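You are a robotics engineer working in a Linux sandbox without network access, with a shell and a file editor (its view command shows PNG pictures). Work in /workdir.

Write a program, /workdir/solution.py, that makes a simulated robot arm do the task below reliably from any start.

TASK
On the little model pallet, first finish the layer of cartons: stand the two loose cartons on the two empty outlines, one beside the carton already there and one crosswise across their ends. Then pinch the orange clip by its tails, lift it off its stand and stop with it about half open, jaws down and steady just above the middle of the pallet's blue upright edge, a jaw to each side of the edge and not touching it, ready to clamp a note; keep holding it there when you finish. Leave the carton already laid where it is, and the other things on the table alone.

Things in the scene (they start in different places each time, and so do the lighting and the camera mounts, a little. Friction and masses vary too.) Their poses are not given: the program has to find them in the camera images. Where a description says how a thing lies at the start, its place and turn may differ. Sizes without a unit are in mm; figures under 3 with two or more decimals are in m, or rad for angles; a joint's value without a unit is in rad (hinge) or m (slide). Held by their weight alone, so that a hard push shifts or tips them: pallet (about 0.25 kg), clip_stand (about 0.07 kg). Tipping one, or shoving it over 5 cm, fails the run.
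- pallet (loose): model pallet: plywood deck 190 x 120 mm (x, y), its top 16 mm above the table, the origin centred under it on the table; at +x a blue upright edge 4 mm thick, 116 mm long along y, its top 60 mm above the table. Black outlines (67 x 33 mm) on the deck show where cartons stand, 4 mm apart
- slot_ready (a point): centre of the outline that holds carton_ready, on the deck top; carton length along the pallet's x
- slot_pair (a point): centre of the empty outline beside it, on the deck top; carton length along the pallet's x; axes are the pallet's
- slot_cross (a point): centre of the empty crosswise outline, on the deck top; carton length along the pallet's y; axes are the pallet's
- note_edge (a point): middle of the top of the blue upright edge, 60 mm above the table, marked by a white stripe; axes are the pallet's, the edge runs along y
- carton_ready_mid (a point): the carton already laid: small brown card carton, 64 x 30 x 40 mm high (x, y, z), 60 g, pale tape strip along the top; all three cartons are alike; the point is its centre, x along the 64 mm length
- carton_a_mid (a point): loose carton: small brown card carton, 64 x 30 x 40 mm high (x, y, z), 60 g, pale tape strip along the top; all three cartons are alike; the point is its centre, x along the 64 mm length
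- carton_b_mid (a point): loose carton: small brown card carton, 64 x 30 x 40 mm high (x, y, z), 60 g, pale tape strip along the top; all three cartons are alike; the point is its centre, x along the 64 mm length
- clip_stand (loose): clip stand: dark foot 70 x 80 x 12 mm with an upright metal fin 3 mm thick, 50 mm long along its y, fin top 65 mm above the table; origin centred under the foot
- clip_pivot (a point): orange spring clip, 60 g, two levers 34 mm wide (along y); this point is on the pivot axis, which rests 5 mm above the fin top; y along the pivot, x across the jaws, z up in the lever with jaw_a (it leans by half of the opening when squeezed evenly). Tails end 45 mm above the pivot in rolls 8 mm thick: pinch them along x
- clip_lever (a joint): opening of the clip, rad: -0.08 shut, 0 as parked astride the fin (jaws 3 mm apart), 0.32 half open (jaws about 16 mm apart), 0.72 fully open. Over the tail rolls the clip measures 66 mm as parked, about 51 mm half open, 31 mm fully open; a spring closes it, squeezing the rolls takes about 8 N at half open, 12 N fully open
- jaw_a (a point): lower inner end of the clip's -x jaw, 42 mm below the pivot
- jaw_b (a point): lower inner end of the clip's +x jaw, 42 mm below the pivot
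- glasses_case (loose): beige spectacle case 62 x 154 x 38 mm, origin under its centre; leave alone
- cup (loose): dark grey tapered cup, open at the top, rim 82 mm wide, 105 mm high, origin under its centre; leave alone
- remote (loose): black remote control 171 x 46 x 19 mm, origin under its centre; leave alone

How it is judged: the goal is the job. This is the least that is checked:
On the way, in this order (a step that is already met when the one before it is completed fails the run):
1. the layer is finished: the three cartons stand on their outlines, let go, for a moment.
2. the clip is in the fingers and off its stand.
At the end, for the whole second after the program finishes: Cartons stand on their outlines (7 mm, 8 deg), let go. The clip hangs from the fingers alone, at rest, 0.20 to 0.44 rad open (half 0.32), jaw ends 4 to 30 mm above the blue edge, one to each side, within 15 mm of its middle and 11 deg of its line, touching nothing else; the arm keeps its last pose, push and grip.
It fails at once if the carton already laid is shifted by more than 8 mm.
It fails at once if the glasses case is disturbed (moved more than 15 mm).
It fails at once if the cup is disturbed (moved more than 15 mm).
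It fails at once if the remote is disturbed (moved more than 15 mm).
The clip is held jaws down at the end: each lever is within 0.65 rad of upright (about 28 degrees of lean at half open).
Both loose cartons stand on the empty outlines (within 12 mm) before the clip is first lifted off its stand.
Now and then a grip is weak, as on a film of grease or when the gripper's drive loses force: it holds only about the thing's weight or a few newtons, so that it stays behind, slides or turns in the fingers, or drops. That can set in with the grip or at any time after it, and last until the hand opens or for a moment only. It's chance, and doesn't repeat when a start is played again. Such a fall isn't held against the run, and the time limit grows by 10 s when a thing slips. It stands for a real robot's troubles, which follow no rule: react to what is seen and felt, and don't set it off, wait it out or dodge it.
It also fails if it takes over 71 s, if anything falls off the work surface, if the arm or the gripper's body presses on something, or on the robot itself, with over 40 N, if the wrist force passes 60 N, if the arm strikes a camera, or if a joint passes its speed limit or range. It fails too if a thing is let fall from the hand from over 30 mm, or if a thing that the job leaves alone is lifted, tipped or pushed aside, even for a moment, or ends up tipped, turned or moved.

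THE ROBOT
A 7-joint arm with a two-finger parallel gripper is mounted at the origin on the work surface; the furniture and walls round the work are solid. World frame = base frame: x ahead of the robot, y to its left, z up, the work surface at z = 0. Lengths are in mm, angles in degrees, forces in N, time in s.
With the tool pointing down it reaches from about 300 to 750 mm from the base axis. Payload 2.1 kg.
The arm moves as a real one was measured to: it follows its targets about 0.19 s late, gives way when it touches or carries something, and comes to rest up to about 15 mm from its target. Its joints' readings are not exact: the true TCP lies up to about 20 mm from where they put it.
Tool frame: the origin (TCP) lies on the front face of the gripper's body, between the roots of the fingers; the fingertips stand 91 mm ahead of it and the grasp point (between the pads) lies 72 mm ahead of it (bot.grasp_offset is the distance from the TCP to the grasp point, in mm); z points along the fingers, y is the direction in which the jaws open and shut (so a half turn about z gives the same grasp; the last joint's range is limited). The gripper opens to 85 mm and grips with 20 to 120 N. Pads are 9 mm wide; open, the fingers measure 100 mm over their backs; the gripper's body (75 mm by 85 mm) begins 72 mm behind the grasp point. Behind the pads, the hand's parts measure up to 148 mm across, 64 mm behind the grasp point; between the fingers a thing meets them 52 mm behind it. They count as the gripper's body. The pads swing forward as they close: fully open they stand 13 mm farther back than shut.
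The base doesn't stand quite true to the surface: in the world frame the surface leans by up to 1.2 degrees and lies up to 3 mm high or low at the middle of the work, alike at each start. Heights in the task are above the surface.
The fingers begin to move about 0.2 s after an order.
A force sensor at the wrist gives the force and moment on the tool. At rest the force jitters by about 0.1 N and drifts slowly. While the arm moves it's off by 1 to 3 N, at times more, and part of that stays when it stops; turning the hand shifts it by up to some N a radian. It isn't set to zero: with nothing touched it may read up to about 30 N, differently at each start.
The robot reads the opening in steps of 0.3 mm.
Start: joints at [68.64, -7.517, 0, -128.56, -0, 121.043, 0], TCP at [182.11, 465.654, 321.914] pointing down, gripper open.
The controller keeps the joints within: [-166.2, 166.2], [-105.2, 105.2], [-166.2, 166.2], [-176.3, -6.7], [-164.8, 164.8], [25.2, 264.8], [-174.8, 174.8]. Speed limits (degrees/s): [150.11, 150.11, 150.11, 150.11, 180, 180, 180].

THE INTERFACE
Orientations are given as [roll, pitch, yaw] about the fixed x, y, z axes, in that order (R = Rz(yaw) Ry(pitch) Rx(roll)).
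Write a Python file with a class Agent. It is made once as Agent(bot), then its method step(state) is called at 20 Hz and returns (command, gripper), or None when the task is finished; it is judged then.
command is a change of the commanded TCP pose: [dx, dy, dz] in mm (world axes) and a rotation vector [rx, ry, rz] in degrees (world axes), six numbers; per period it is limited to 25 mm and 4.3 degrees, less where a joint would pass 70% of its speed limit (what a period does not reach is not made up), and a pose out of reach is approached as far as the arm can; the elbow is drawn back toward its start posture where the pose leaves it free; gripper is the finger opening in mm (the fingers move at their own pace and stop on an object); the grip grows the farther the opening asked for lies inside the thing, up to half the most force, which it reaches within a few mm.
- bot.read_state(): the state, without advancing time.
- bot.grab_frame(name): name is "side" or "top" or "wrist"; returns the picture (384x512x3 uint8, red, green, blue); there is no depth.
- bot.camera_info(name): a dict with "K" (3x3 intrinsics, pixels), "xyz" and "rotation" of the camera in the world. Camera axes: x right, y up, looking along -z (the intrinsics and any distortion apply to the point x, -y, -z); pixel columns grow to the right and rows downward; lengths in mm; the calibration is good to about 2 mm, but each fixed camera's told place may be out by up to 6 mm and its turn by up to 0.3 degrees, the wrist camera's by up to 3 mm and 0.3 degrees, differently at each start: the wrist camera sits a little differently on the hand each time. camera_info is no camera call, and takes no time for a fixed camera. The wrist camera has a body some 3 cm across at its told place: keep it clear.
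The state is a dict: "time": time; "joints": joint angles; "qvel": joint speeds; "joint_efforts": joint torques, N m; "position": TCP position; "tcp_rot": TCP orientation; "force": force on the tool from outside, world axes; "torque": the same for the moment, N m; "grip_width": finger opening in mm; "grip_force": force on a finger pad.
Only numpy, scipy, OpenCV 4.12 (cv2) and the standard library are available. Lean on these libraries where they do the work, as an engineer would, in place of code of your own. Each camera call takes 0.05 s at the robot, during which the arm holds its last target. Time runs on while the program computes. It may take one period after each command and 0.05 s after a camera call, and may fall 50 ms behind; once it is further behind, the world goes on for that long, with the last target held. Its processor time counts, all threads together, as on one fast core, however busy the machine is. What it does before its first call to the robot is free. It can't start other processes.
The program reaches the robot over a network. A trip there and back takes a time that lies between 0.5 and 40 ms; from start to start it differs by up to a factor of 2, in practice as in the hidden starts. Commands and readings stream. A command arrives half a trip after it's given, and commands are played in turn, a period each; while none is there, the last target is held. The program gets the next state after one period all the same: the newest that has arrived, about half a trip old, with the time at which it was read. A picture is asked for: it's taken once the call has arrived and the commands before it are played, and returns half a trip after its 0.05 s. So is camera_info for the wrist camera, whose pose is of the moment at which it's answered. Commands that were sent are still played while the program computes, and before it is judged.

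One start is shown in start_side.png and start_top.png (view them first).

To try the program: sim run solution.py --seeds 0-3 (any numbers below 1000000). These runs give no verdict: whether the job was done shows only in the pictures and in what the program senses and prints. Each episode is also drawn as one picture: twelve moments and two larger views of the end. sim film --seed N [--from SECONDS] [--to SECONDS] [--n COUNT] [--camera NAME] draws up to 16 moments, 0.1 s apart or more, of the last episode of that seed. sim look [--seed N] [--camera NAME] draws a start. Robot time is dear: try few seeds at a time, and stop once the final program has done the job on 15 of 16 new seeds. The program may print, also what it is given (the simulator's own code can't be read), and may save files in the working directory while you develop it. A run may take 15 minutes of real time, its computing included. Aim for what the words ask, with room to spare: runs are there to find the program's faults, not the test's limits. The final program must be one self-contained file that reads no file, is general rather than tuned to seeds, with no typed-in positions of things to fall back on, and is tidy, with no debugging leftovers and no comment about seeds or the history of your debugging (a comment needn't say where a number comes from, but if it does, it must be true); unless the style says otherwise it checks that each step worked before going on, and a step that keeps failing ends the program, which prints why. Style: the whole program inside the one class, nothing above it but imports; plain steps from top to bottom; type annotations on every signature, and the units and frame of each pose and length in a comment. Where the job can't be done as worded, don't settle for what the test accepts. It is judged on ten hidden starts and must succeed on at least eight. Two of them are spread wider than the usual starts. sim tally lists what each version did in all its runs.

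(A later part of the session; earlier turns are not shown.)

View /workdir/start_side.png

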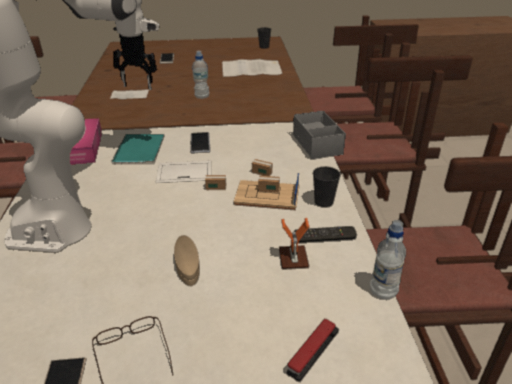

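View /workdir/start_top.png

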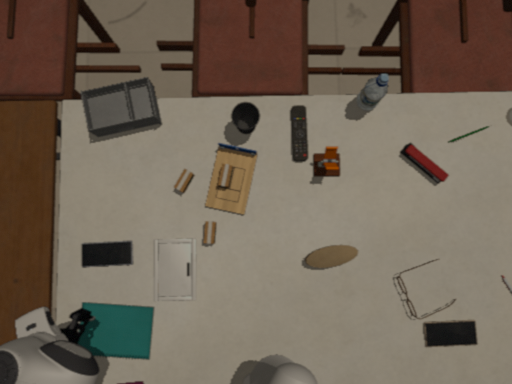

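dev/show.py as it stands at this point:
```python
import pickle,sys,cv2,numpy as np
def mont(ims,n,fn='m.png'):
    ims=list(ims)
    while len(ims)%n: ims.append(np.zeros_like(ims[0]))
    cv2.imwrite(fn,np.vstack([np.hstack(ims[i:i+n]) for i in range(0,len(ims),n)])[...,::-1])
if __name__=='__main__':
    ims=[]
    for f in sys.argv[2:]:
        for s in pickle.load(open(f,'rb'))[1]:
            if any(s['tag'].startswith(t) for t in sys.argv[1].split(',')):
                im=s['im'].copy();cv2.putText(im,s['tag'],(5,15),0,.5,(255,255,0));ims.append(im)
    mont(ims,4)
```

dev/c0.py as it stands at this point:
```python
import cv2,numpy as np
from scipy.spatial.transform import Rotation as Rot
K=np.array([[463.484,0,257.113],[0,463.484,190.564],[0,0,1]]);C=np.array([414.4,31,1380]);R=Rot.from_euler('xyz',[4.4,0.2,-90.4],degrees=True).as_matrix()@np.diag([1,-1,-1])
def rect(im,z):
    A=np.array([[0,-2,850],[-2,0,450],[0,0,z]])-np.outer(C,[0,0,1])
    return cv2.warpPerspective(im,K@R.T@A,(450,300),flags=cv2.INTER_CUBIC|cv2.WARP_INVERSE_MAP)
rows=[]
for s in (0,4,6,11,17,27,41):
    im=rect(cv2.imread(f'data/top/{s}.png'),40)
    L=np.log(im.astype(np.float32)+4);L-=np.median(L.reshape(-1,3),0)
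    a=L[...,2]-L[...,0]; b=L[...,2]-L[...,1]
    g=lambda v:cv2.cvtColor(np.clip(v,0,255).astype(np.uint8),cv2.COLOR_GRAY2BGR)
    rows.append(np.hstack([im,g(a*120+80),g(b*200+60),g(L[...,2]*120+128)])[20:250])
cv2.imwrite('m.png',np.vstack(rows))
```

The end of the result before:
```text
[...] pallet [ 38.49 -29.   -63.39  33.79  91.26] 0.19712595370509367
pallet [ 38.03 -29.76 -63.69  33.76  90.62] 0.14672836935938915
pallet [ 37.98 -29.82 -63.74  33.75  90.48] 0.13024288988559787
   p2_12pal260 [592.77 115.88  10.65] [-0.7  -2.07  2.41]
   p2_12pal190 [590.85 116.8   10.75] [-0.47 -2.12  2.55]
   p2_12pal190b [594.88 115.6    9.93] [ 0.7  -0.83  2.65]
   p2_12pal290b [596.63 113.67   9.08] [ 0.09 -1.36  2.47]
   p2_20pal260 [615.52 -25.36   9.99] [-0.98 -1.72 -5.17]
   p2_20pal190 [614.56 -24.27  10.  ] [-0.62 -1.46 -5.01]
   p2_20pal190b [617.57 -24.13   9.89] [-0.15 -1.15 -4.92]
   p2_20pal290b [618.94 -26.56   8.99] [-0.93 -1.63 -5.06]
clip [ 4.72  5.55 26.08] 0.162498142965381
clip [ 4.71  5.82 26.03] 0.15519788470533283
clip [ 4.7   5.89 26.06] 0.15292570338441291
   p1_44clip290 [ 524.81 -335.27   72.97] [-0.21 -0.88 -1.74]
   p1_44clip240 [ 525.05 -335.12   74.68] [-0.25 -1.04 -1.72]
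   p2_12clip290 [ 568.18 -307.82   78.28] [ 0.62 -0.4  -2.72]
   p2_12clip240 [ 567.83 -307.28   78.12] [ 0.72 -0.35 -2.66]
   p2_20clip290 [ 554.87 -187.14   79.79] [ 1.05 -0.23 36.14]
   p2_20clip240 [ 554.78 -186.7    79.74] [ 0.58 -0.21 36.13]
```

```bash
cd /workdir; cat > solution.py <<'E'
from collections import deque
from collections.abc import Callable, Generator, Sequence
from itertools import product
from types import SimpleNamespace
from typing import Any

import cv2
import numpy as np
from scipy.optimize import least_squares
from scipy.spatial.transform import Rotation


class Agent:
    """Finishes the layer of cartons, then holds the clip half open over the blue edge.

    Lengths are in mm, angles in degrees, forces in N, times in s. A pose is a 4x4 matrix.
    Frames:
      base    the base frame as the joint readings give it; poses are in it unless noted
      hand    the tool's axes, origin at the grasp point
      pallet  origin on the table under the middle of the deck, x toward the blue edge
      carton  origin at its centre, x along its length, z toward the tape
      clip    origin on the pivot, y along it, z midway between the tails
    """

    Command = tuple[np.ndarray, float]
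    Steps = Generator[Command, None, Any]
    Model = Callable[[np.ndarray], list[tuple]]

    class Setback(Exception):
        """A step did not work; the text says why."""

    TRIES = 4
    CARTON = (32.0, 15.0, 20.0)   # half sizes, mm, carton frame
    DECK = 16.0                   # height of the deck above the table, mm
    READY = (4.0, 17.0, 36.0)     # centre of the laid carton, mm, pallet frame
    PAIR = (4.0, -17.0, 36.0)     # centre of a carton on the outline beside it, mm, pallet frame
    CROSS = (-47.0, 0.0, 36.0)    # centre of a carton on the crosswise outline, mm, pallet frame
    EDGE = (90.5, 0.0, 60.0)      # middle of the top of the blue edge, mm, pallet frame
    TRAVEL = 160.0                # height of the empty hand above the table between places, mm
    HALF_OPEN = 51.0              # width over the tail rolls of the half-open clip, mm

    def __init__(self, bot: Any) -> None:
        self.bot = bot
        self.state = bot.read_state()
        self.goal = self.hand()                      # where the hand should be now
        self.sent = self.goal                        # the hand pose commanded so far
        self.trail = deque([self.goal], maxlen=4)    # the goals of the last periods
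        self.due = self.goal                         # where the lagging arm should be by now
        self.error = np.zeros(6)                     # due less measured; mm and degrees, base axes
        self.trim = np.zeros(6)                      # its integral, added to the command
        self.opening = 85.0                          # finger opening asked for, mm
        self.held: np.ndarray | None = None          # pose of the gripped thing, hand frame
        self.mount = np.linalg.inv(self.goal) @ self.camera_pose(bot.camera_info("wrist"))  # hand frame
        self.pallet = np.eye(4)
        self.cup = np.zeros(3)                       # middle of its rim, mm
        self.laid: list[np.ndarray] = []             # poses of the cartons on the deck, pallet frame
        self.script = self.do_job()

    def step(self, state: dict) -> Command | None:
        self.state = state
        try:
            return next(self.script, None)
        except self.Setback as why:
            print(f"Stopped: {why}")
            return None

    # ------------------------------------------------------------------ the job

    def do_job(self) -> Steps:
        cartons, clip = yield from self.survey()
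        yield from self.lay_carton(cartons[0], self.pose(self.PAIR), (0, -1, 0))
        yield from self.lay_carton(cartons[1], self.pose(self.CROSS, (0, 0, -90)), (-1, 0, 0))
        yield from self.present_clip(clip)
        print("Done: the layer is finished and the clip is held over the blue edge.")

    def survey(self) -> Steps:
        """Find everything from above, then tie that picture to the arm by a close look at the pallet."""
        view = self.look("top")
        deck = [(0, 0, 190, 120, 1), (96, 0, 8, 116, -1)]
        taped = [(0, 0, 64, 30, 1), (0, 0, 64, 11, 0.1)]
        tails = [(0, 0, 66, 36, 1), (0, 0, 12, 36, 0)]
        rim = [(0, 0, 82, 34, 1), (0, 0, 34, 82, 1), (0, 0, 66, 66, 1)]
        pallet, = self.spot(view, np.clip(view.tan, -0.6, 0.7), deck, self.DECK, range(0, 360, 6), 0.6, "pallet")
        cartons = self.spot(view, np.clip(view.tan, 0.1, 1), taped, 40, range(0, 180, 10), 0.6, "loose cartons", 2, pallet)
        clip, = self.spot(view, view.orange, tails, 85, range(0, 180, 10), 0.4, "clip", 1, pallet)
        cup, = self.spot(view, np.clip(-view.shade, 0.2, 0.8), rim, 105, [0], 0.4, "cup", 1, pallet)

        pallet = self.raised(pallet, -self.DECK)
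        self.laid = [self.pose(self.READY)]
        yield from self.move(pallet @ self.pose((0, 10, self.TRAVEL + 10), (180, 0, 90)))
        yield from self.settle(6)
        self.pallet = self.raised(pallet, 8)
        self.measure_pallet(self.look("wrist"), 36)

        def tied(seen: np.ndarray, depth: float) -> np.ndarray:
            return self.pallet @ self.pose(self.apply(np.linalg.inv(pallet), self.raised(seen, -depth)[:3, 3]),
                                           (0, 0, self.yaw(seen) - self.yaw(self.pallet)))

        self.cup = tied(cup, 0)[:3, 3]
        cartons.sort(key=lambda carton: np.linalg.norm(carton[:2, 3] - pallet[:2, 3]))
        return [tied(carton, 20) for carton in cartons], tied(clip, 15)

    def lay_carton(self, carton: np.ndarray, slot: np.ndarray, away: Sequence[float]) -> Steps:
        """Bring a carton to `slot` (pallet frame); `away` points from its neighbours, pallet axes."""
        for _ in range(self.TRIES):
            try:
                yield from self.pick_carton(carton, self.yaw(self.pallet @ slot) + 90)
                yield from self.place_carton(slot, np.array(away))
                carton = yield from self.check_carton(slot)
                miss = self.gap(carton, self.pallet @ slot)
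                if np.linalg.norm(miss[:3]) < 4 and np.linalg.norm(miss[3:]) < 5:
                    self.laid.append(np.linalg.inv(self.pallet) @ carton)
                    return
                print(f"The carton stands {np.linalg.norm(miss[:3]):.0f} mm off its outline; laying it again.")
            except self.Setback as why:
                print(f"Carton: {why}; trying again.")
                yield from self.withdraw()
        raise self.Setback("a carton could not be stood on its outline")

    def pick_carton(self, carton: np.ndarray, next_yaw: float) -> Steps:
        """Grip the carton by its ends, so that no finger comes between it and its neighbours."""
        grip = self.grip_on(carton, 6, (self.yaw(self.goal) + next_yaw) / 2)
        self.opening = 80.0
        yield from self.travel(carton @ grip)
        yield from self.settle(6)
        carton = self.measure(self.look("wrist"), self.carton_edges, carton, "carton", 27)
        yield from self.move(self.raised(carton @ grip, 48))
        yield from self.settle(2.5)
        carton = self.measure(self.look("wrist"), self.carton_edges, carton, "carton")
        yield from self.move(carton @ grip, speed=110, guard=8)
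        yield from self.settle(2)

        self.opening = 56.0
        yield from self.wait(0.55)
        if abs(self.state["grip_width"] - 64) > 4:
            raise self.Setback("the fingers did not close on the carton's ends")
        self.held = np.linalg.inv(self.hand()) @ carton
        yield from self.move(self.raised(self.goal, 20))
        yield from self.wait(0.2)
        self.measure_held(self.look("wrist"), self.carton_edges, "carton")

    def place_carton(self, slot: np.ndarray, away: np.ndarray) -> Steps:
        """Lower the carton a little wide of its neighbours, close in, touch down and let go."""
        if (self.pallet @ slot @ np.linalg.inv(self.held))[:3, 0] @ (self.pallet @ slot)[:3, 1] < 0:
            self.held = self.held @ self.pose(rpy=(0, 0, 180))

        def hand_for(wide: float, high: float) -> np.ndarray:
            return self.pallet @ self.pose(away * wide + (0, 0, high)) @ slot @ np.linalg.inv(self.held)

        yield from self.travel(hand_for(5, 58), height=0, speed=300)
        yield from self.settle(4)
        self.measure_both(self.carton_edges, "carton", 12)
        yield from self.move(hand_for(4, 48))
        yield from self.settle(2)
        yield from self.move(hand_for(1, 7), speed=80, guard=6)
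        yield from self.wait(0.15)
        self.measure_both(self.carton_edges, "carton")
        yield from self.move(hand_for(0.5, 4))
        yield from self.settle(1)
        yield from self.touch_down(10)
        yield from self.let_go(78)

    def check_carton(self, slot: np.ndarray) -> Steps:
        """Rise clear of the carton just laid and return its pose."""
        yield from self.move(self.raised(self.goal, 65), speed=200)
        yield from self.wait(0.2)
        view = self.look("wrist")
        self.measure_pallet(self.masked(view, self.pallet @ slot, self.CARTON))
        return self.measure(view, self.carton_edges, self.pallet @ slot, "carton", 6)

    def present_clip(self, clip: np.ndarray) -> Steps:
        for _ in range(self.TRIES):
            try:
                yield from self.pick_clip(clip)
                yield from self.hold_clip_over_edge()
                return
            except self.Setback as why:
                print(f"Clip: {why}; trying again.")
                yield from self.withdraw()
        raise self.Setback("the clip could not be held over the edge")

    def pick_clip(self, clip: np.ndarray) -> Steps:
        """Pinch the tail rolls to half open and lift the jaws clear of the fin."""
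        grip = self.grip_on(clip, 42, self.yaw(self.goal))
        self.opening = 85.0
        yield from self.travel(self.raised(clip @ grip, 65), height=0)
        yield from self.settle(6)
        clip = self.measure(self.look("wrist"), self.clip_edges, clip, "clip", 27)
        yield from self.move(self.raised(clip @ grip, 25))
        yield from self.settle(2)
        clip = self.measure(self.look("wrist"), self.clip_edges, clip, "clip")
        yield from self.move(clip @ grip, speed=80, guard=6)
        self.opening = 74.0
        yield from self.settle(1)

        # Squeezing makes the clip taller and swings the pads forward, so the hand rises meanwhile.
        for width in np.linspace(70, self.HALF_OPEN - 0.5, 14):
            self.opening = width
            self.goal = self.raised(self.goal, 0.5)
            yield self.command()
        yield from self.wait(0.35)
        if abs(self.state["grip_width"] - self.HALF_OPEN) > 3 or self.state["grip_force"] < 3:
            raise self.Setback("the clip did not open in the fingers")
        self.held = np.linalg.inv(self.hand()) @ clip
        self.measure_held(self.look("wrist"), self.clip_edges, "clip")
        yield from self.move(self.raised(self.goal, 58), speed=120, guard=8)

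    def hold_clip_over_edge(self) -> Steps:
        """Steer the middle between the jaw ends to 16 mm above the middle of the blue edge."""
        jaws = self.pose((0, 0, -41.5))  # clip frame
        turn = 0 if (self.goal @ self.held)[:3, 0] @ self.pallet[:3, 0] > 0 else 180

        def target(high: float) -> np.ndarray:
            return self.pallet @ self.pose(np.add(self.EDGE, (0, 0, high)), (0, 0, turn))

        yield from self.travel(target(30) @ np.linalg.inv(self.held @ jaws), height=0, speed=300)
        yield from self.settle(4)
        self.measure_both(self.clip_edges, "clip", 12)
        for _ in range(self.TRIES):
            yield from self.move(target(16) @ np.linalg.inv(self.held @ jaws), speed=60)
            yield from self.settle(1)
            for _ in range(6):
                yield np.zeros(6), self.opening
            self.measure_both(self.clip_edges, "clip")
            miss = (np.linalg.inv(target(16)) @ self.hand() @ self.held @ jaws)[:3, 3]
            if np.all(np.abs(miss) < (2, 6, 5)):
                return
        raise self.Setback("the jaws did not come to rest over the edge")

    # ------------------------------------------------------------------ moving

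    def command(self) -> Command:
        """One period of PID feedback on the hand's pose, which friction and sag keep off its target."""
        self.trail.append(self.goal)
        self.due = self.shifted(self.due, 0.55 * self.gap(self.trail[0], self.due))
        before, self.error = self.error, self.gap(self.due, self.hand())
        resting = 1 / (1 + np.linalg.norm(self.goal[:3, 3] - self.due[:3, 3]) / 2)
        self.trim = np.clip(self.trim + resting * np.repeat((0.09, 0.025), 3) * self.error, -15, 15)
        push = np.repeat((0.65, 0.45), 3) * self.error + np.repeat((1.2, 0), 3) * (self.error - before)
        change = self.gap(self.shifted(self.goal, self.trim + push), self.sent)
        change /= max(1, np.linalg.norm(change[:3]) / 22, np.linalg.norm(change[3:]) / 4.2)
        tcp = self.pose((0, 0, -self.bot.grasp_offset))  # hand frame
        last, self.sent = self.sent, self.shifted(self.sent, change)
        return self.gap(self.sent @ tcp, last @ tcp), float(self.opening)

    def move(self, goal: np.ndarray, speed: float = 400, guard: float = 20) -> Steps:
        """Go straight to `goal` at up to `speed` mm/s, giving up on a push of over `guard` N."""
        start, change, force = self.goal, self.gap(goal, self.goal), self.state["force"]
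        length, angle = np.linalg.norm(change[:3]), np.linalg.norm(change[3:])
        seconds = max(1.5 * np.hypot(length / speed, angle / 75), np.sqrt(length / 200), 0.1)
        for part in np.linspace(0, 1, round(seconds * 20) + 1)[1:]:
            self.goal = self.shifted(start, change * part * part * (3 - 2 * part))
            yield self.command()
            if np.linalg.norm(self.state["force"] - force) > guard:
                self.goal = self.hand()
                raise self.Setback("the hand met something")
            if self.held is not None and self.state["grip_force"] < 0.2:
                raise self.Setback("the fingers lost their hold")

    def travel(self, goal: np.ndarray, height: float = TRAVEL, speed: float = 400) -> Steps:
        """Rise, then cross to above `goal`, at least `height` mm above the table."""
        level = max(goal[2, 3], self.pallet[2, 3] + height)
        if self.goal[2, 3] < level - 10:
            yield from self.move(self.raised(self.goal, level - self.goal[2, 3]), speed)
        yield from self.move(self.raised(goal, level - goal[2, 3]), speed)

    def settle(self, tolerance: float) -> Steps:
        """Wait, for a while at most, until the hand stays within `tolerance` mm of its goal."""
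        near = 0
        for _ in range(30):
            yield self.command()
            off = self.gap(self.goal, self.hand())[:3] * (1, 1, 0.5)
            near = near + 1 if np.linalg.norm(off) < tolerance else 0
            if near == 4:
                return

    def wait(self, seconds: float) -> Steps:
        for _ in range(round(seconds * 20)):
            yield self.command()

    def touch_down(self, depth: float) -> Steps:
        """Sink slowly, by `depth` mm at most, until the wrist feels the support."""
        free = self.state["force"][2]
        for _ in range(round(depth / 0.7)):
            self.goal = self.raised(self.goal, -0.7)
            yield self.command()
            if self.state["force"][2] - free > 2.5:
                break
        self.goal = self.raised(self.goal, self.hand()[2, 3] - self.goal[2, 3])

    def let_go(self, opening: float) -> Steps:
        self.opening, self.held = opening, None
        yield from self.wait(0.4)

    def withdraw(self) -> Steps:
        yield from self.let_go(85)
        yield from self.travel(self.goal)

    def grip_on(self, thing: np.ndarray, high: float, yaw: float) -> np.ndarray:
        """The hand's pose, in the thing's frame, for a grip along its x axis `high` mm above its origin.

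        Of the two such grips it is the one nearer `yaw` that the last joint reaches.
        """
        bearing = np.degrees(np.arctan2(thing[1, 3], thing[0, 3]))
        yaw = np.clip(yaw, bearing - 65, bearing + 65)
        return self.pose((0, 0, high), (180, 0, 90 if np.sin(np.radians(yaw - self.yaw(thing))) > 0 else -90))

    # ------------------------------------------------------------------ seeing

    def look(self, name: str) -> SimpleNamespace:
        """Take a picture. Its colour ratios, unlike its brightness, hardly change in a shadow."""
        picture = self.bot.grab_frame(name)
        info = self.bot.camera_info(name)
        camera = self.camera_pose(info)
        logs = np.log(picture.astype(np.float32) + 6)
        red, green, blue = cv2.split(logs - np.median(logs[::8, ::8], axis=(0, 1)))
        view = SimpleNamespace(
            projection=info["K"] @ np.diag([1, -1, -1]) @ np.linalg.inv(camera)[:3],
            eye=camera[:3, 3], hand=camera @ np.linalg.inv(self.mount),
            free=np.ones(red.shape, np.uint8),
            warm=cv2.GaussianBlur(2 * red - green - blue, (0, 0), 0.9),
            shade=cv2.GaussianBlur((red + green) / 2, (0, 0), 0.8),
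            tan=red - blue,
            orange=np.clip(np.minimum(red - green, 2 * (green - blue)) - 0.3, 0, 0.5) * np.exp(np.minimum(red, 0)))
        if name == "wrist":
            half = self.state["grip_width"] / 2
            tip = np.sqrt(57 ** 2 - (half - 5) ** 2) - 37  # of the fingers, mm, hand frame
            view.free[318:] = 0
            for side in (-1, 1):
                view = self.masked(view, view.hand @ self.pose((0, side * (half + 4), tip - 20)), (6, 5, 21))
                view = self.masked(view, view.hand @ self.pose((0, side * (half + 20), tip - 60)), (14, 24, 24))
        return view

    def masked(self, view: SimpleNamespace, box: np.ndarray, half: Sequence[float]) -> SimpleNamespace:
        """The view without the pixels of a box at pose `box` with half sizes `half` (mm)."""
        corners = self.project(view, self.apply(box, np.array(list(product((-1, 1), repeat=3))) * half))
        free = cv2.fillConvexPoly(view.free.copy(), cv2.convexHull(corners.round().astype(np.int32)), 0)
        return SimpleNamespace(**{**vars(view), "free": free})

    def spot(self, view: SimpleNamespace, feature: np.ndarray, patches: list[tuple], height: float,
             yaws: Sequence[float], least: float, name: str, count: int = 1,
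             pallet: np.ndarray | None = None) -> list[np.ndarray]:
        """Poses where a flat pattern, `height` mm above the table and off the `pallet`, matches best.

        A patch of the pattern is (x, y, length, width, value): mm in the thing's frame.
        """
        cell = 2.5  # mm
        xs, ys = np.meshgrid(np.arange(150, 950, cell), np.arange(-600, 600, cell), indexing="ij")
        ground = np.dstack([xs, ys, np.full_like(xs, height)])
        plan = self.sample(feature, self.project(view, ground))
        half = int((max(np.hypot(p[2], p[3]) for p in patches) / 2 + 9) / cell)
        grid = np.dstack(np.mgrid[-half:half + 1, -half:half + 1, :1][..., 0] * cell)
        size = grid.shape[:2]
        spread = np.sqrt((cv2.blur(plan * plan, size) - cv2.blur(plan, size) ** 2 + 0.0016) * size[0] * size[1])
        scores = []
        for yaw in yaws:
            local = self.apply(self.pose(rpy=(0, 0, -yaw)), grid)[..., :2]
            pattern = np.zeros(size, np.float32)
            for x, y, length, width, value in patches:
                cover = np.clip(((length / 2, width / 2) - np.abs(local - (x, y))) / 3 + 0.5, 0, 1).prod(2)
                pattern += (value - pattern) * cover
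            pattern -= pattern.mean()
            scores.append(cv2.filter2D(plan, -1, pattern / np.linalg.norm(pattern)))
        best = np.max(scores, axis=0) / spread
        best[(np.abs(np.hypot(xs, ys) - 570) > 290) | (xs < 250) | (np.abs(ys) > 490)] = 0
        if pallet is not None:
            best[np.all(np.abs(self.apply(np.linalg.inv(pallet), ground)[..., :2]) < (100, 65), axis=2)] = 0
        found = []
        for _ in range(count):
            at = np.unravel_index(best.argmax(), best.shape)
            if best[at] < least:
                raise self.Setback(f"the top camera does not show the {name}")
            found.append(self.pose(ground[at], (0, 0, yaws[np.argmax([score[at] for score in scores])])))
            best[np.hypot(xs - xs[at], ys - ys[at]) < 35] = 0
        return found

    def measure(self, view: SimpleNamespace, model: Model, guess: np.ndarray, name: str, radius: float = 0) -> np.ndarray:
        """The pose of a resting thing, looked for within `radius` mm of `guess`."""
        if radius:
            guess = self.search(view, model, guess, radius)
        pose, score = self.fit(view, model, guess, (8, 8, 8, 0.7, 0.7, 5))
        if score < 0.55:
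            raise self.Setback(f"the {name} is not where it was expected")
        return pose

    def measure_pallet(self, view: SimpleNamespace, radius: float = 0) -> None:
        for carton in self.laid:
            view = self.masked(view, self.pallet @ carton, np.add(self.CARTON, 0.5))
        self.pallet = self.measure(view, self.pallet_edges, self.pallet, "pallet", radius)

    def measure_held(self, view: SimpleNamespace, model: Model, name: str) -> None:
        pose, score = self.fit(view, model, view.hand @ self.held, (4, 4, 4, 4, 2, 2))
        if score < 0.5:
            raise self.Setback(f"the {name} is not in the fingers as it was")
        self.held = np.linalg.inv(view.hand) @ pose

    def measure_both(self, model: Model, name: str, radius: float = 0) -> None:
        """Measure the held thing and the pallet in one picture, so that the camera's own errors cancel."""
        view = self.look("wrist")
        self.measure_held(view, model, name)
        if name == "carton":
            view = self.masked(view, view.hand @ self.held, np.add(self.CARTON, 1))
        else:
            view = self.masked(view, view.hand @ self.held @ self.pose((0, 0, 27)), (27, 18, 27))
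            view = self.masked(view, view.hand @ self.held @ self.pose((0, 0, -21)), (14, 18, 22))
        self.measure_pallet(view, radius)

    def search(self, view: SimpleNamespace, model: Model, guess: np.ndarray, radius: float) -> np.ndarray:
        """Slide and turn the model round `guess` to where its edges lie best on colour slopes."""
        blurred = cv2.GaussianBlur(view.warm, (0, 0), 2)
        slope = np.dstack([cv2.Sobel(blurred, -1, 1, 0), cv2.Sobel(blurred, -1, 0, 1)]) * view.free[..., None]
        steps = np.arange(-radius, radius + 1, 3.0)
        shifts = np.array(list(product(steps, steps, [0.0])))
        best, most = guess, -1.0
        for yaw in range(-12, 13, 4):
            turned = self.shifted(guess, np.array([0, 0, 0, 0, 0, yaw]))
            points, _, normals, lines = self.edge_points(view, model, turned)
            pixels = self.project(view, self.apply(turned, points[~lines]) + shifts[:, None])
            if pixels.size:
                scores = np.tanh(2 * (self.sample(slope, pixels) * normals[~lines]).sum(2)).mean(1)
                if scores.max() > most:
                    best, most = self.pose(shifts[scores.argmax()]) @ turned, scores.max()
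        return best

    def fit(self, view: SimpleNamespace, model: Model, guess: np.ndarray,
            spread: Sequence[float]) -> tuple[np.ndarray, float]:
        """Fit the model's edges to the picture; returns the pose and the share of them that were found.

        `spread` is how far off the guess may be: mm along and degrees about the thing's own axes.
        """
        def posed(x: np.ndarray) -> np.ndarray:
            return guess @ self.pose(*np.split(x * spread, 2))

        def misses(x: np.ndarray) -> np.ndarray:
            return ((self.project(view, self.apply(posed(x), points)) - pixels) * normals).sum(1) - offsets

        def costs(x: np.ndarray) -> np.ndarray:
            miss = misses(x)
            return np.r_[strengths * miss / np.hypot(1, miss / max(reach / 4, 1)), 0.7 * x]

        x = np.zeros(6)
        for reach in (8, 6, 4, 2.5, 2):  # pixels
            points, pixels, normals, lines = self.edge_points(view, model, posed(x))
            if len(points) < 15:
                return guess, 0.0
            offsets, strengths = self.nearest_edges(view, pixels, normals, lines, reach)
            x = least_squares(costs, x, method="lm", ftol=1e-3, max_nfev=60).x
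        return posed(x), float(np.mean(strengths * (np.abs(misses(x)) < 1.3)))

    def edge_points(self, view: SimpleNamespace, model: Model, pose: np.ndarray) -> tuple[np.ndarray, ...]:
        """Visible points on the model's edges (its frame), their pixels and normals, and which are lines."""
        rows = []
        for start, end, warmer, is_line in model(self.apply(np.linalg.inv(pose), view.eye)):
            along = np.subtract(end, start)
            length = np.linalg.norm(along)
            for part in np.linspace(0, 1, int(length / 4) + 2)[1:-1]:
                rows.append([*(start + part * along), *(along / length), *warmer, is_line])
        points, along, warmer, lines = np.split(np.array(rows), (3, 6, 9), axis=1)
        pixels, ahead, aside = (self.project(view, self.apply(pose, points + d)) for d in (0, along, warmer))
        normals = (ahead - pixels)[:, ::-1] * (-1, 1)
        normals *= (np.sign(((aside - pixels) * normals).sum(1)) / np.linalg.norm(normals, axis=1))[:, None]
        seen = cv2.remap(view.free, pixels[None].astype(np.float32), None, cv2.INTER_NEAREST)[0] > 0
        return points[seen], pixels[seen], normals[seen], lines[seen, 0] > 0

    def nearest_edges(self, view: SimpleNamespace, pixels: np.ndarray, normals: np.ndarray, lines: np.ndarray,
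                      reach: float) -> tuple[np.ndarray, np.ndarray]:
        """Offset (pixels along the normal) and strength (0 to 1) of the nearest colour step or dark line."""
        steps = np.arange(-reach - 3, reach + 3.1, 0.5)
        rays = pixels[:, None] + normals[:, None] * steps[:, None]
        beside = 2 * normals[:, None, ::-1] * (-1, 1)
        warm, shade = (np.mean([self.sample(image, rays + k * beside) for k in (-1, 0, 1)], axis=0)
                       for image in (view.warm, view.shade))
        response = np.where(lines[:, None], np.minimum(shade[:, :-10], shade[:, 10:]) - shade[:, 5:-5],
                            warm[:, 7:-3] - warm[:, 3:-7])
        steps, before, here, after = steps[6:-6], response[:, :-2], response[:, 1:-1], response[:, 2:]
        strength = np.clip((here - 0.04) / 0.12, 0, 1) * ((here >= before) & (here > after))
        appeal = strength * (1 + 0.2 * np.minimum(here, 1)) * np.exp(-0.5 * (steps / reach) ** 2)
        at = np.arange(len(pixels)), appeal.argmax(1)
        fine = 0.25 * (before - after)[at] / np.minimum((before - 2 * here + after)[at], -1e-6)
        return steps[at[1]] + np.clip(fine, -0.25, 0.25), strength[at]

    # ------------------------------------------------------------------ edge models
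    # A model lists the edges seen from `eye` as (start, end, direction of the warmer side,
    # is a dark line), all in mm in the thing's frame.

    @staticmethod
    def box_edges(centre: Sequence[float], half: Sequence[float], eye: np.ndarray, warmth: int = 1) -> list[tuple]:
        """The silhouette of a box that is warmer (1) or colder (-1) in colour than its surroundings."""
        edges = []
        for axis, first, second in product(range(3), (-1, 1), (-1, 1)):
            along, corner = np.eye(3)[axis], np.roll((0, first, second), axis)
            if np.count_nonzero(corner * (eye - centre) > half) == 1:
                edges.append((centre + (corner - along) * half, centre + (corner + along) * half,
                              -warmth * 0.1 * corner * half, False))
        return edges

    def carton_edges(self, eye: np.ndarray) -> list[tuple]:
        edges = [((-32, 5.3 * side, 20), (32, 5.3 * side, 20), (0, side, 0), False) for side in (-1, 1)]  # tape
        for start, end, *rest in self.box_edges((0, 0, 0), (32, 14.4, 20), eye):
            if start[1] != end[1] and start[2] > 0:  # the tape breaks the upper edges of the ends
                edges += [(corner, corner * (1, 0.35, 1), *rest) for corner in (start, end)]
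            else:
                edges.append((start, end, *rest))
        return edges

    def pallet_edges(self, eye: np.ndarray) -> list[tuple]:
        deck = [edge for edge in self.box_edges((0, 0, 8), (95, 60, 8), eye)
                if edge[0][2] == edge[1][2] and edge[0][0] < 0]
        upright = self.box_edges((self.EDGE[0], 0, 38), (2, 58, 22), eye, -1)
        outlines = [((x, -33.7), (x, 33.7)) for x in (38, -30, -63.7)]
        outlines += [((38, y), (x, y)) for x, y in ((-63.7, -33.7), (-30, 0), (-63.7, 33.7))]
        return deck + upright + [((*a, self.DECK), (*b, self.DECK), (1, 1, 0), True) for a, b in outlines]

    def clip_edges(self, eye: np.ndarray) -> list[tuple]:
        width = 66 if self.held is None else self.state["grip_width"]
        lean = np.interp(width, (31, 51, 66, 69.5), (20.6, 9.2, 0, -2.3))  # of each lever
        edges = []
        for side in (-1, 1):
            lever = self.pose(rpy=(0, -side * lean, 0))
            roll = self.apply(lever, np.array([side * 29, 0, 45]))
            for axis, radius, half, warmth in ((roll, 4, 17, -1), (np.zeros(3), 4.7, 15, 1)):  # tail roll, hinge
                out = side * np.cross((0, 1, 0), eye - axis)
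                out /= np.linalg.norm(out)
                edges.append((axis + radius * out - (0, half, 0), axis + radius * out + (0, half, 0), warmth * out, False))
            for y in (-17, 17):
                tail = self.apply(lever, np.array([[side * 12, y, 13.7], [side * 26, y, 41]]))
                edges.append((*tail, (0, -y / 17, 0), False))
        return edges

    # ------------------------------------------------------------------ geometry

    def hand(self) -> np.ndarray:
        return self.pose(self.state["position"], self.state["tcp_rot"]) @ self.pose((0, 0, self.bot.grasp_offset))

    def camera_pose(self, info: dict) -> np.ndarray:
        return self.pose(info["xyz"], info["rotation"])

    def raised(self, pose: np.ndarray, height: float) -> np.ndarray:
        return self.pose((0, 0, height)) @ pose

    def project(self, view: SimpleNamespace, points: np.ndarray) -> np.ndarray:
        rays = self.apply(view.projection, points)
        return rays[..., :2] / rays[..., 2:]

    @staticmethod
    def sample(image: np.ndarray, pixels: np.ndarray) -> np.ndarray:
        return cv2.remap(image, pixels.astype(np.float32), None, cv2.INTER_LINEAR, borderMode=cv2.BORDER_REPLICATE)

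    @staticmethod
    def pose(xyz: Sequence[float] = (0, 0, 0), rpy: Sequence[float] = (0, 0, 0)) -> np.ndarray:
        pose = np.eye(4)
        pose[:3, :3], pose[:3, 3] = Rotation.from_euler("xyz", rpy, degrees=True).as_matrix(), xyz
        return pose

    @staticmethod
    def apply(pose: np.ndarray, points: np.ndarray) -> np.ndarray:
        return points @ pose[:3, :3].T + pose[:3, 3]

    @staticmethod
    def yaw(pose: np.ndarray) -> float:
        return float(np.degrees(np.arctan2(pose[1, 0], pose[0, 0])))

    @staticmethod
    def gap(goal: np.ndarray, start: np.ndarray) -> np.ndarray:
        """The shift (mm) and rotation vector (degrees) from `start` to `goal`, base axes."""
        turn = Rotation.from_matrix(goal[:3, :3] @ start[:3, :3].T)
        return np.r_[goal[:3, 3] - start[:3, 3], turn.as_rotvec(degrees=True)]

    @staticmethod
    def shifted(pose: np.ndarray, change: np.ndarray) -> np.ndarray:
        """The pose after a shift and a turn about its own origin, given as by `gap`."""
        moved = pose.copy()
        moved[:3, :3] = Rotation.from_rotvec(change[3:], degrees=True).as_matrix() @ pose[:3, :3]
        moved[:3, 3] += change[:3]
        return moved
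E
python3 - <<'E'
s=open('/workdir/solution.py').read()
s=s.replace("""        if (self.pallet @ slot @ np.linalg.inv(self.held))[:3, 0] @ (self.pallet @ slot)[:3, 1] < 0:
""","""        if self.held[0, 1] < 0:
""").replace("""                miss = self.gap(carton, self.pallet @ slot)
""","""                miss = self.gap(carton, self.pallet @ slot)
""")
open('/workdir/solution.py','w').write(s)
E
cat > dev/wrap.py <<'E'

import pickle as _pk, sys as _sys, os as _os
_Base = Agent
class _Bot:
    def __init__(s,b): s.b=b; s.grasp_offset=b.grasp_offset; s.last=None
    def read_state(s): return s.b.read_state()
    def grab_frame(s,n): s.last=s.b.grab_frame(n); return s.last
    def camera_info(s,n): s.info=s.b.camera_info(n); return s.info
def _f(T): return '(%.1f %.1f %.1f | %.1f %.1f %.1f)'%(*T[:3,3],*Rotation.from_matrix(T[:3,:3]).as_euler('xyz',degrees=True))
class Agent(_Base):
    def __init__(s,bot):
        s.log=[];s.shots=[];s.fits=[];s.key=None
        super().__init__(_Bot(bot))
    def where(s):
        g=s.script;n=[]
        while g is not None: n.append(g.gi_code.co_name);g=g.gi_yieldfrom
        return '/'.join(n[1:])
    def step(s,st):
        s.hook(st)
        try: r=super().step(st)
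        except Exception:
            s.save();raise
        s.log.append((st,s.goal,s.due,s.opening,s.where(),s.held is not None))
        if r is None or (st['time']>70 and len(s.log)%40==0): s.save()
        if r is not None: r=s.alter(r)
        return r
    def hook(s,st): pass
    def alter(s,r): return r
    def save(s):
        if s.state['time']>5: s.look('side')
        _pk.dump((s.log,s.shots,s.fits),open('runs/%s.pk'%s.key,'wb'));print('saved',s.key)
    def look(s,name):
        v=super().look(name);v.k=len(s.shots)
        if s.key is None: s.key='%d'%round(s.bot.info['xyz'][0]*100)
        s.shots.append(dict(im=s.bot.last,info=s.bot.info,name=name,st=s.state,held=s.held,mount=s.mount));return v
    def fit(s,view,model,guess,spread):
        p,sc=super().fit(view,model,guess,spread)
        s.fits.append(dict(k=view.k,model=model.__name__,guess=guess,pose=p,score=sc,free=np.packbits(view.free),held=s.held is not None,spread=spread))
        if VERBOSE:
            rel='inhand '+_f(np.linalg.inv(view.hand)@p) if s.held is not None and 'pallet' not in model.__name__ else _f(p)
            print('%5.1f #%d %s %.2f %s'%(s.state['time'],view.k,model.__name__[:6],sc,rel)+(' onpal '+_f(np.linalg.inv(s.pallet)@p) if 'pallet' not in model.__name__ and np.linalg.norm(p[:2,3]-s.pallet[:2,3])<110 else ''))
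        return p,sc
E
cat > dev/go.sh <<'E'
#!/bin/bash
# usage: go.sh seeds [verbose] [extra.py]
cd /workdir; mkdir -p runs
(cat solution.py; echo "VERBOSE=${2:-0}"; cat dev/wrap.py; [ -n "$3" ] && cat $3) > dev/run.py
sim run dev/run.py --seeds $1 | tee runs/last.txt
python3 - <<'P'
import re,os
seed=None
for l in open('/workdir/runs/last.txt'):
    m=re.match(r'seed (\d+):',l)
    if m: seed=m[1]
    m=re.search(r'saved (\d+)',l)
    if m and os.path.exists(f'/workdir/runs/{m[1]}.pk'): os.replace(f'/workdir/runs/{m[1]}.pk',f'/workdir/runs/s{seed}.pk')
P
cat runs/last.txt >> runs/all.txt
E
chmod +x dev/go.sh
cat > dev/off.py <<'E'
import sys;sys.path.insert(0,'/workdir');sys.path.insert(0,'/workdir/dev')
from solution import *
from show import mont
import pickle,glob,time
np.set_printoptions(precision=1,suppress=True,linewidth=200)
class Bot:
    grasp_offset=71.9
    def __init__(s): s.sh=[x for x in pickle.load(open('/workdir/data/p2_20608.pk','rb'))[1] if x['tag']=='start'][0]
    def read_state(s): return s.sh['st']
    def grab_frame(s,n): return s.sh['im']
    def camera_info(s,n): return s.sh['info']
A=Agent(Bot())
def view(sh,name=None):
    A.bot.sh=sh;A.state=sh['st'];A.held=sh.get('held');v=A.look(name or sh.get('name') or sh['cam']);v.im=sh['im'];return v
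def f(T): return '(%.1f %.1f %.1f | %.1f %.1f %.1f)'%(*T[:3,3],*Rotation.from_matrix(T[:3,:3]).as_euler('xyz',degrees=True))
def canvas(v,k=2): return cv2.resize(np.clip(v.im*1.6,0,255).astype(np.uint8),None,fx=k,fy=k,interpolation=cv2.INTER_CUBIC)
def draw(im,v,model,T,k=2):
    p,uv,n,line=A.edge_points(v,model,T)
    if not len(p): return im
    off,w=A.nearest_edges(v,uv,n,line,2)
    for q,o,ww in zip(uv,off,w): cv2.circle(im,tuple(np.round((q*k+(k-1)/2)*8).astype(int)),9,(0,255,0) if ww>.5 and abs(o)<1.3 else (255,0,255),-1,cv2.LINE_AA,3)
    return im
E
cat > dev/t3.py <<'E'
from off import *
info=dict(K=np.array([[463.484,0,257.113],[0,463.484,190.564],[0,0,1]]),xyz=np.array([414.4,31,1380]),rotation=[4.4,0.2,-90.4])
st=A.state;ims=[]
orig=A.spot
for s in range(int(sys.argv[1]),int(sys.argv[2])):
    im=cv2.imread(f'data/top/{s}.png')[...,::-1].copy();out=[]
    def spot(*a):
        r=orig(*a);out.append((a[0],r));return r
    A.spot=spot;A.bot.sh=dict(im=im,info=info,st=st);t=time.time()
    try: next(A.survey())
    except A.Setback as e: print(s,e)
    t=time.time()-t
    for (v,r),c in zip(out,((255,0,0),(0,255,0),(0,255,255),(255,255,0))):
        for T in r:
            a,b=A.project(v,A.apply(T,np.array([[0,0,0],[40,0,0]]))).round().astype(int);cv2.circle(im,a,2,c,-1);cv2.line(im,a,b,c)
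    cv2.putText(im,str(s),(115,275),0,.5,(255,255,255));ims.append(im[70:280,110:440])
    if len(out)==4:
        d=min((np.linalg.norm(c[:2,3]-out[3][1][0][:2,3]) for c in out[1][1]))
        if d<140: print(s,'cup-carton',d)
print(t);mont(ims,6)
E
python3 dev/t3.py 0 60
```

View /workdir/m.png

```text
18 cup-carton 105.38619454178996
22 cup-carton 111.01801655587259
28 cup-carton 93.97473064606251
56 cup-carton 133.13526955694348
0.8294258117675781
```

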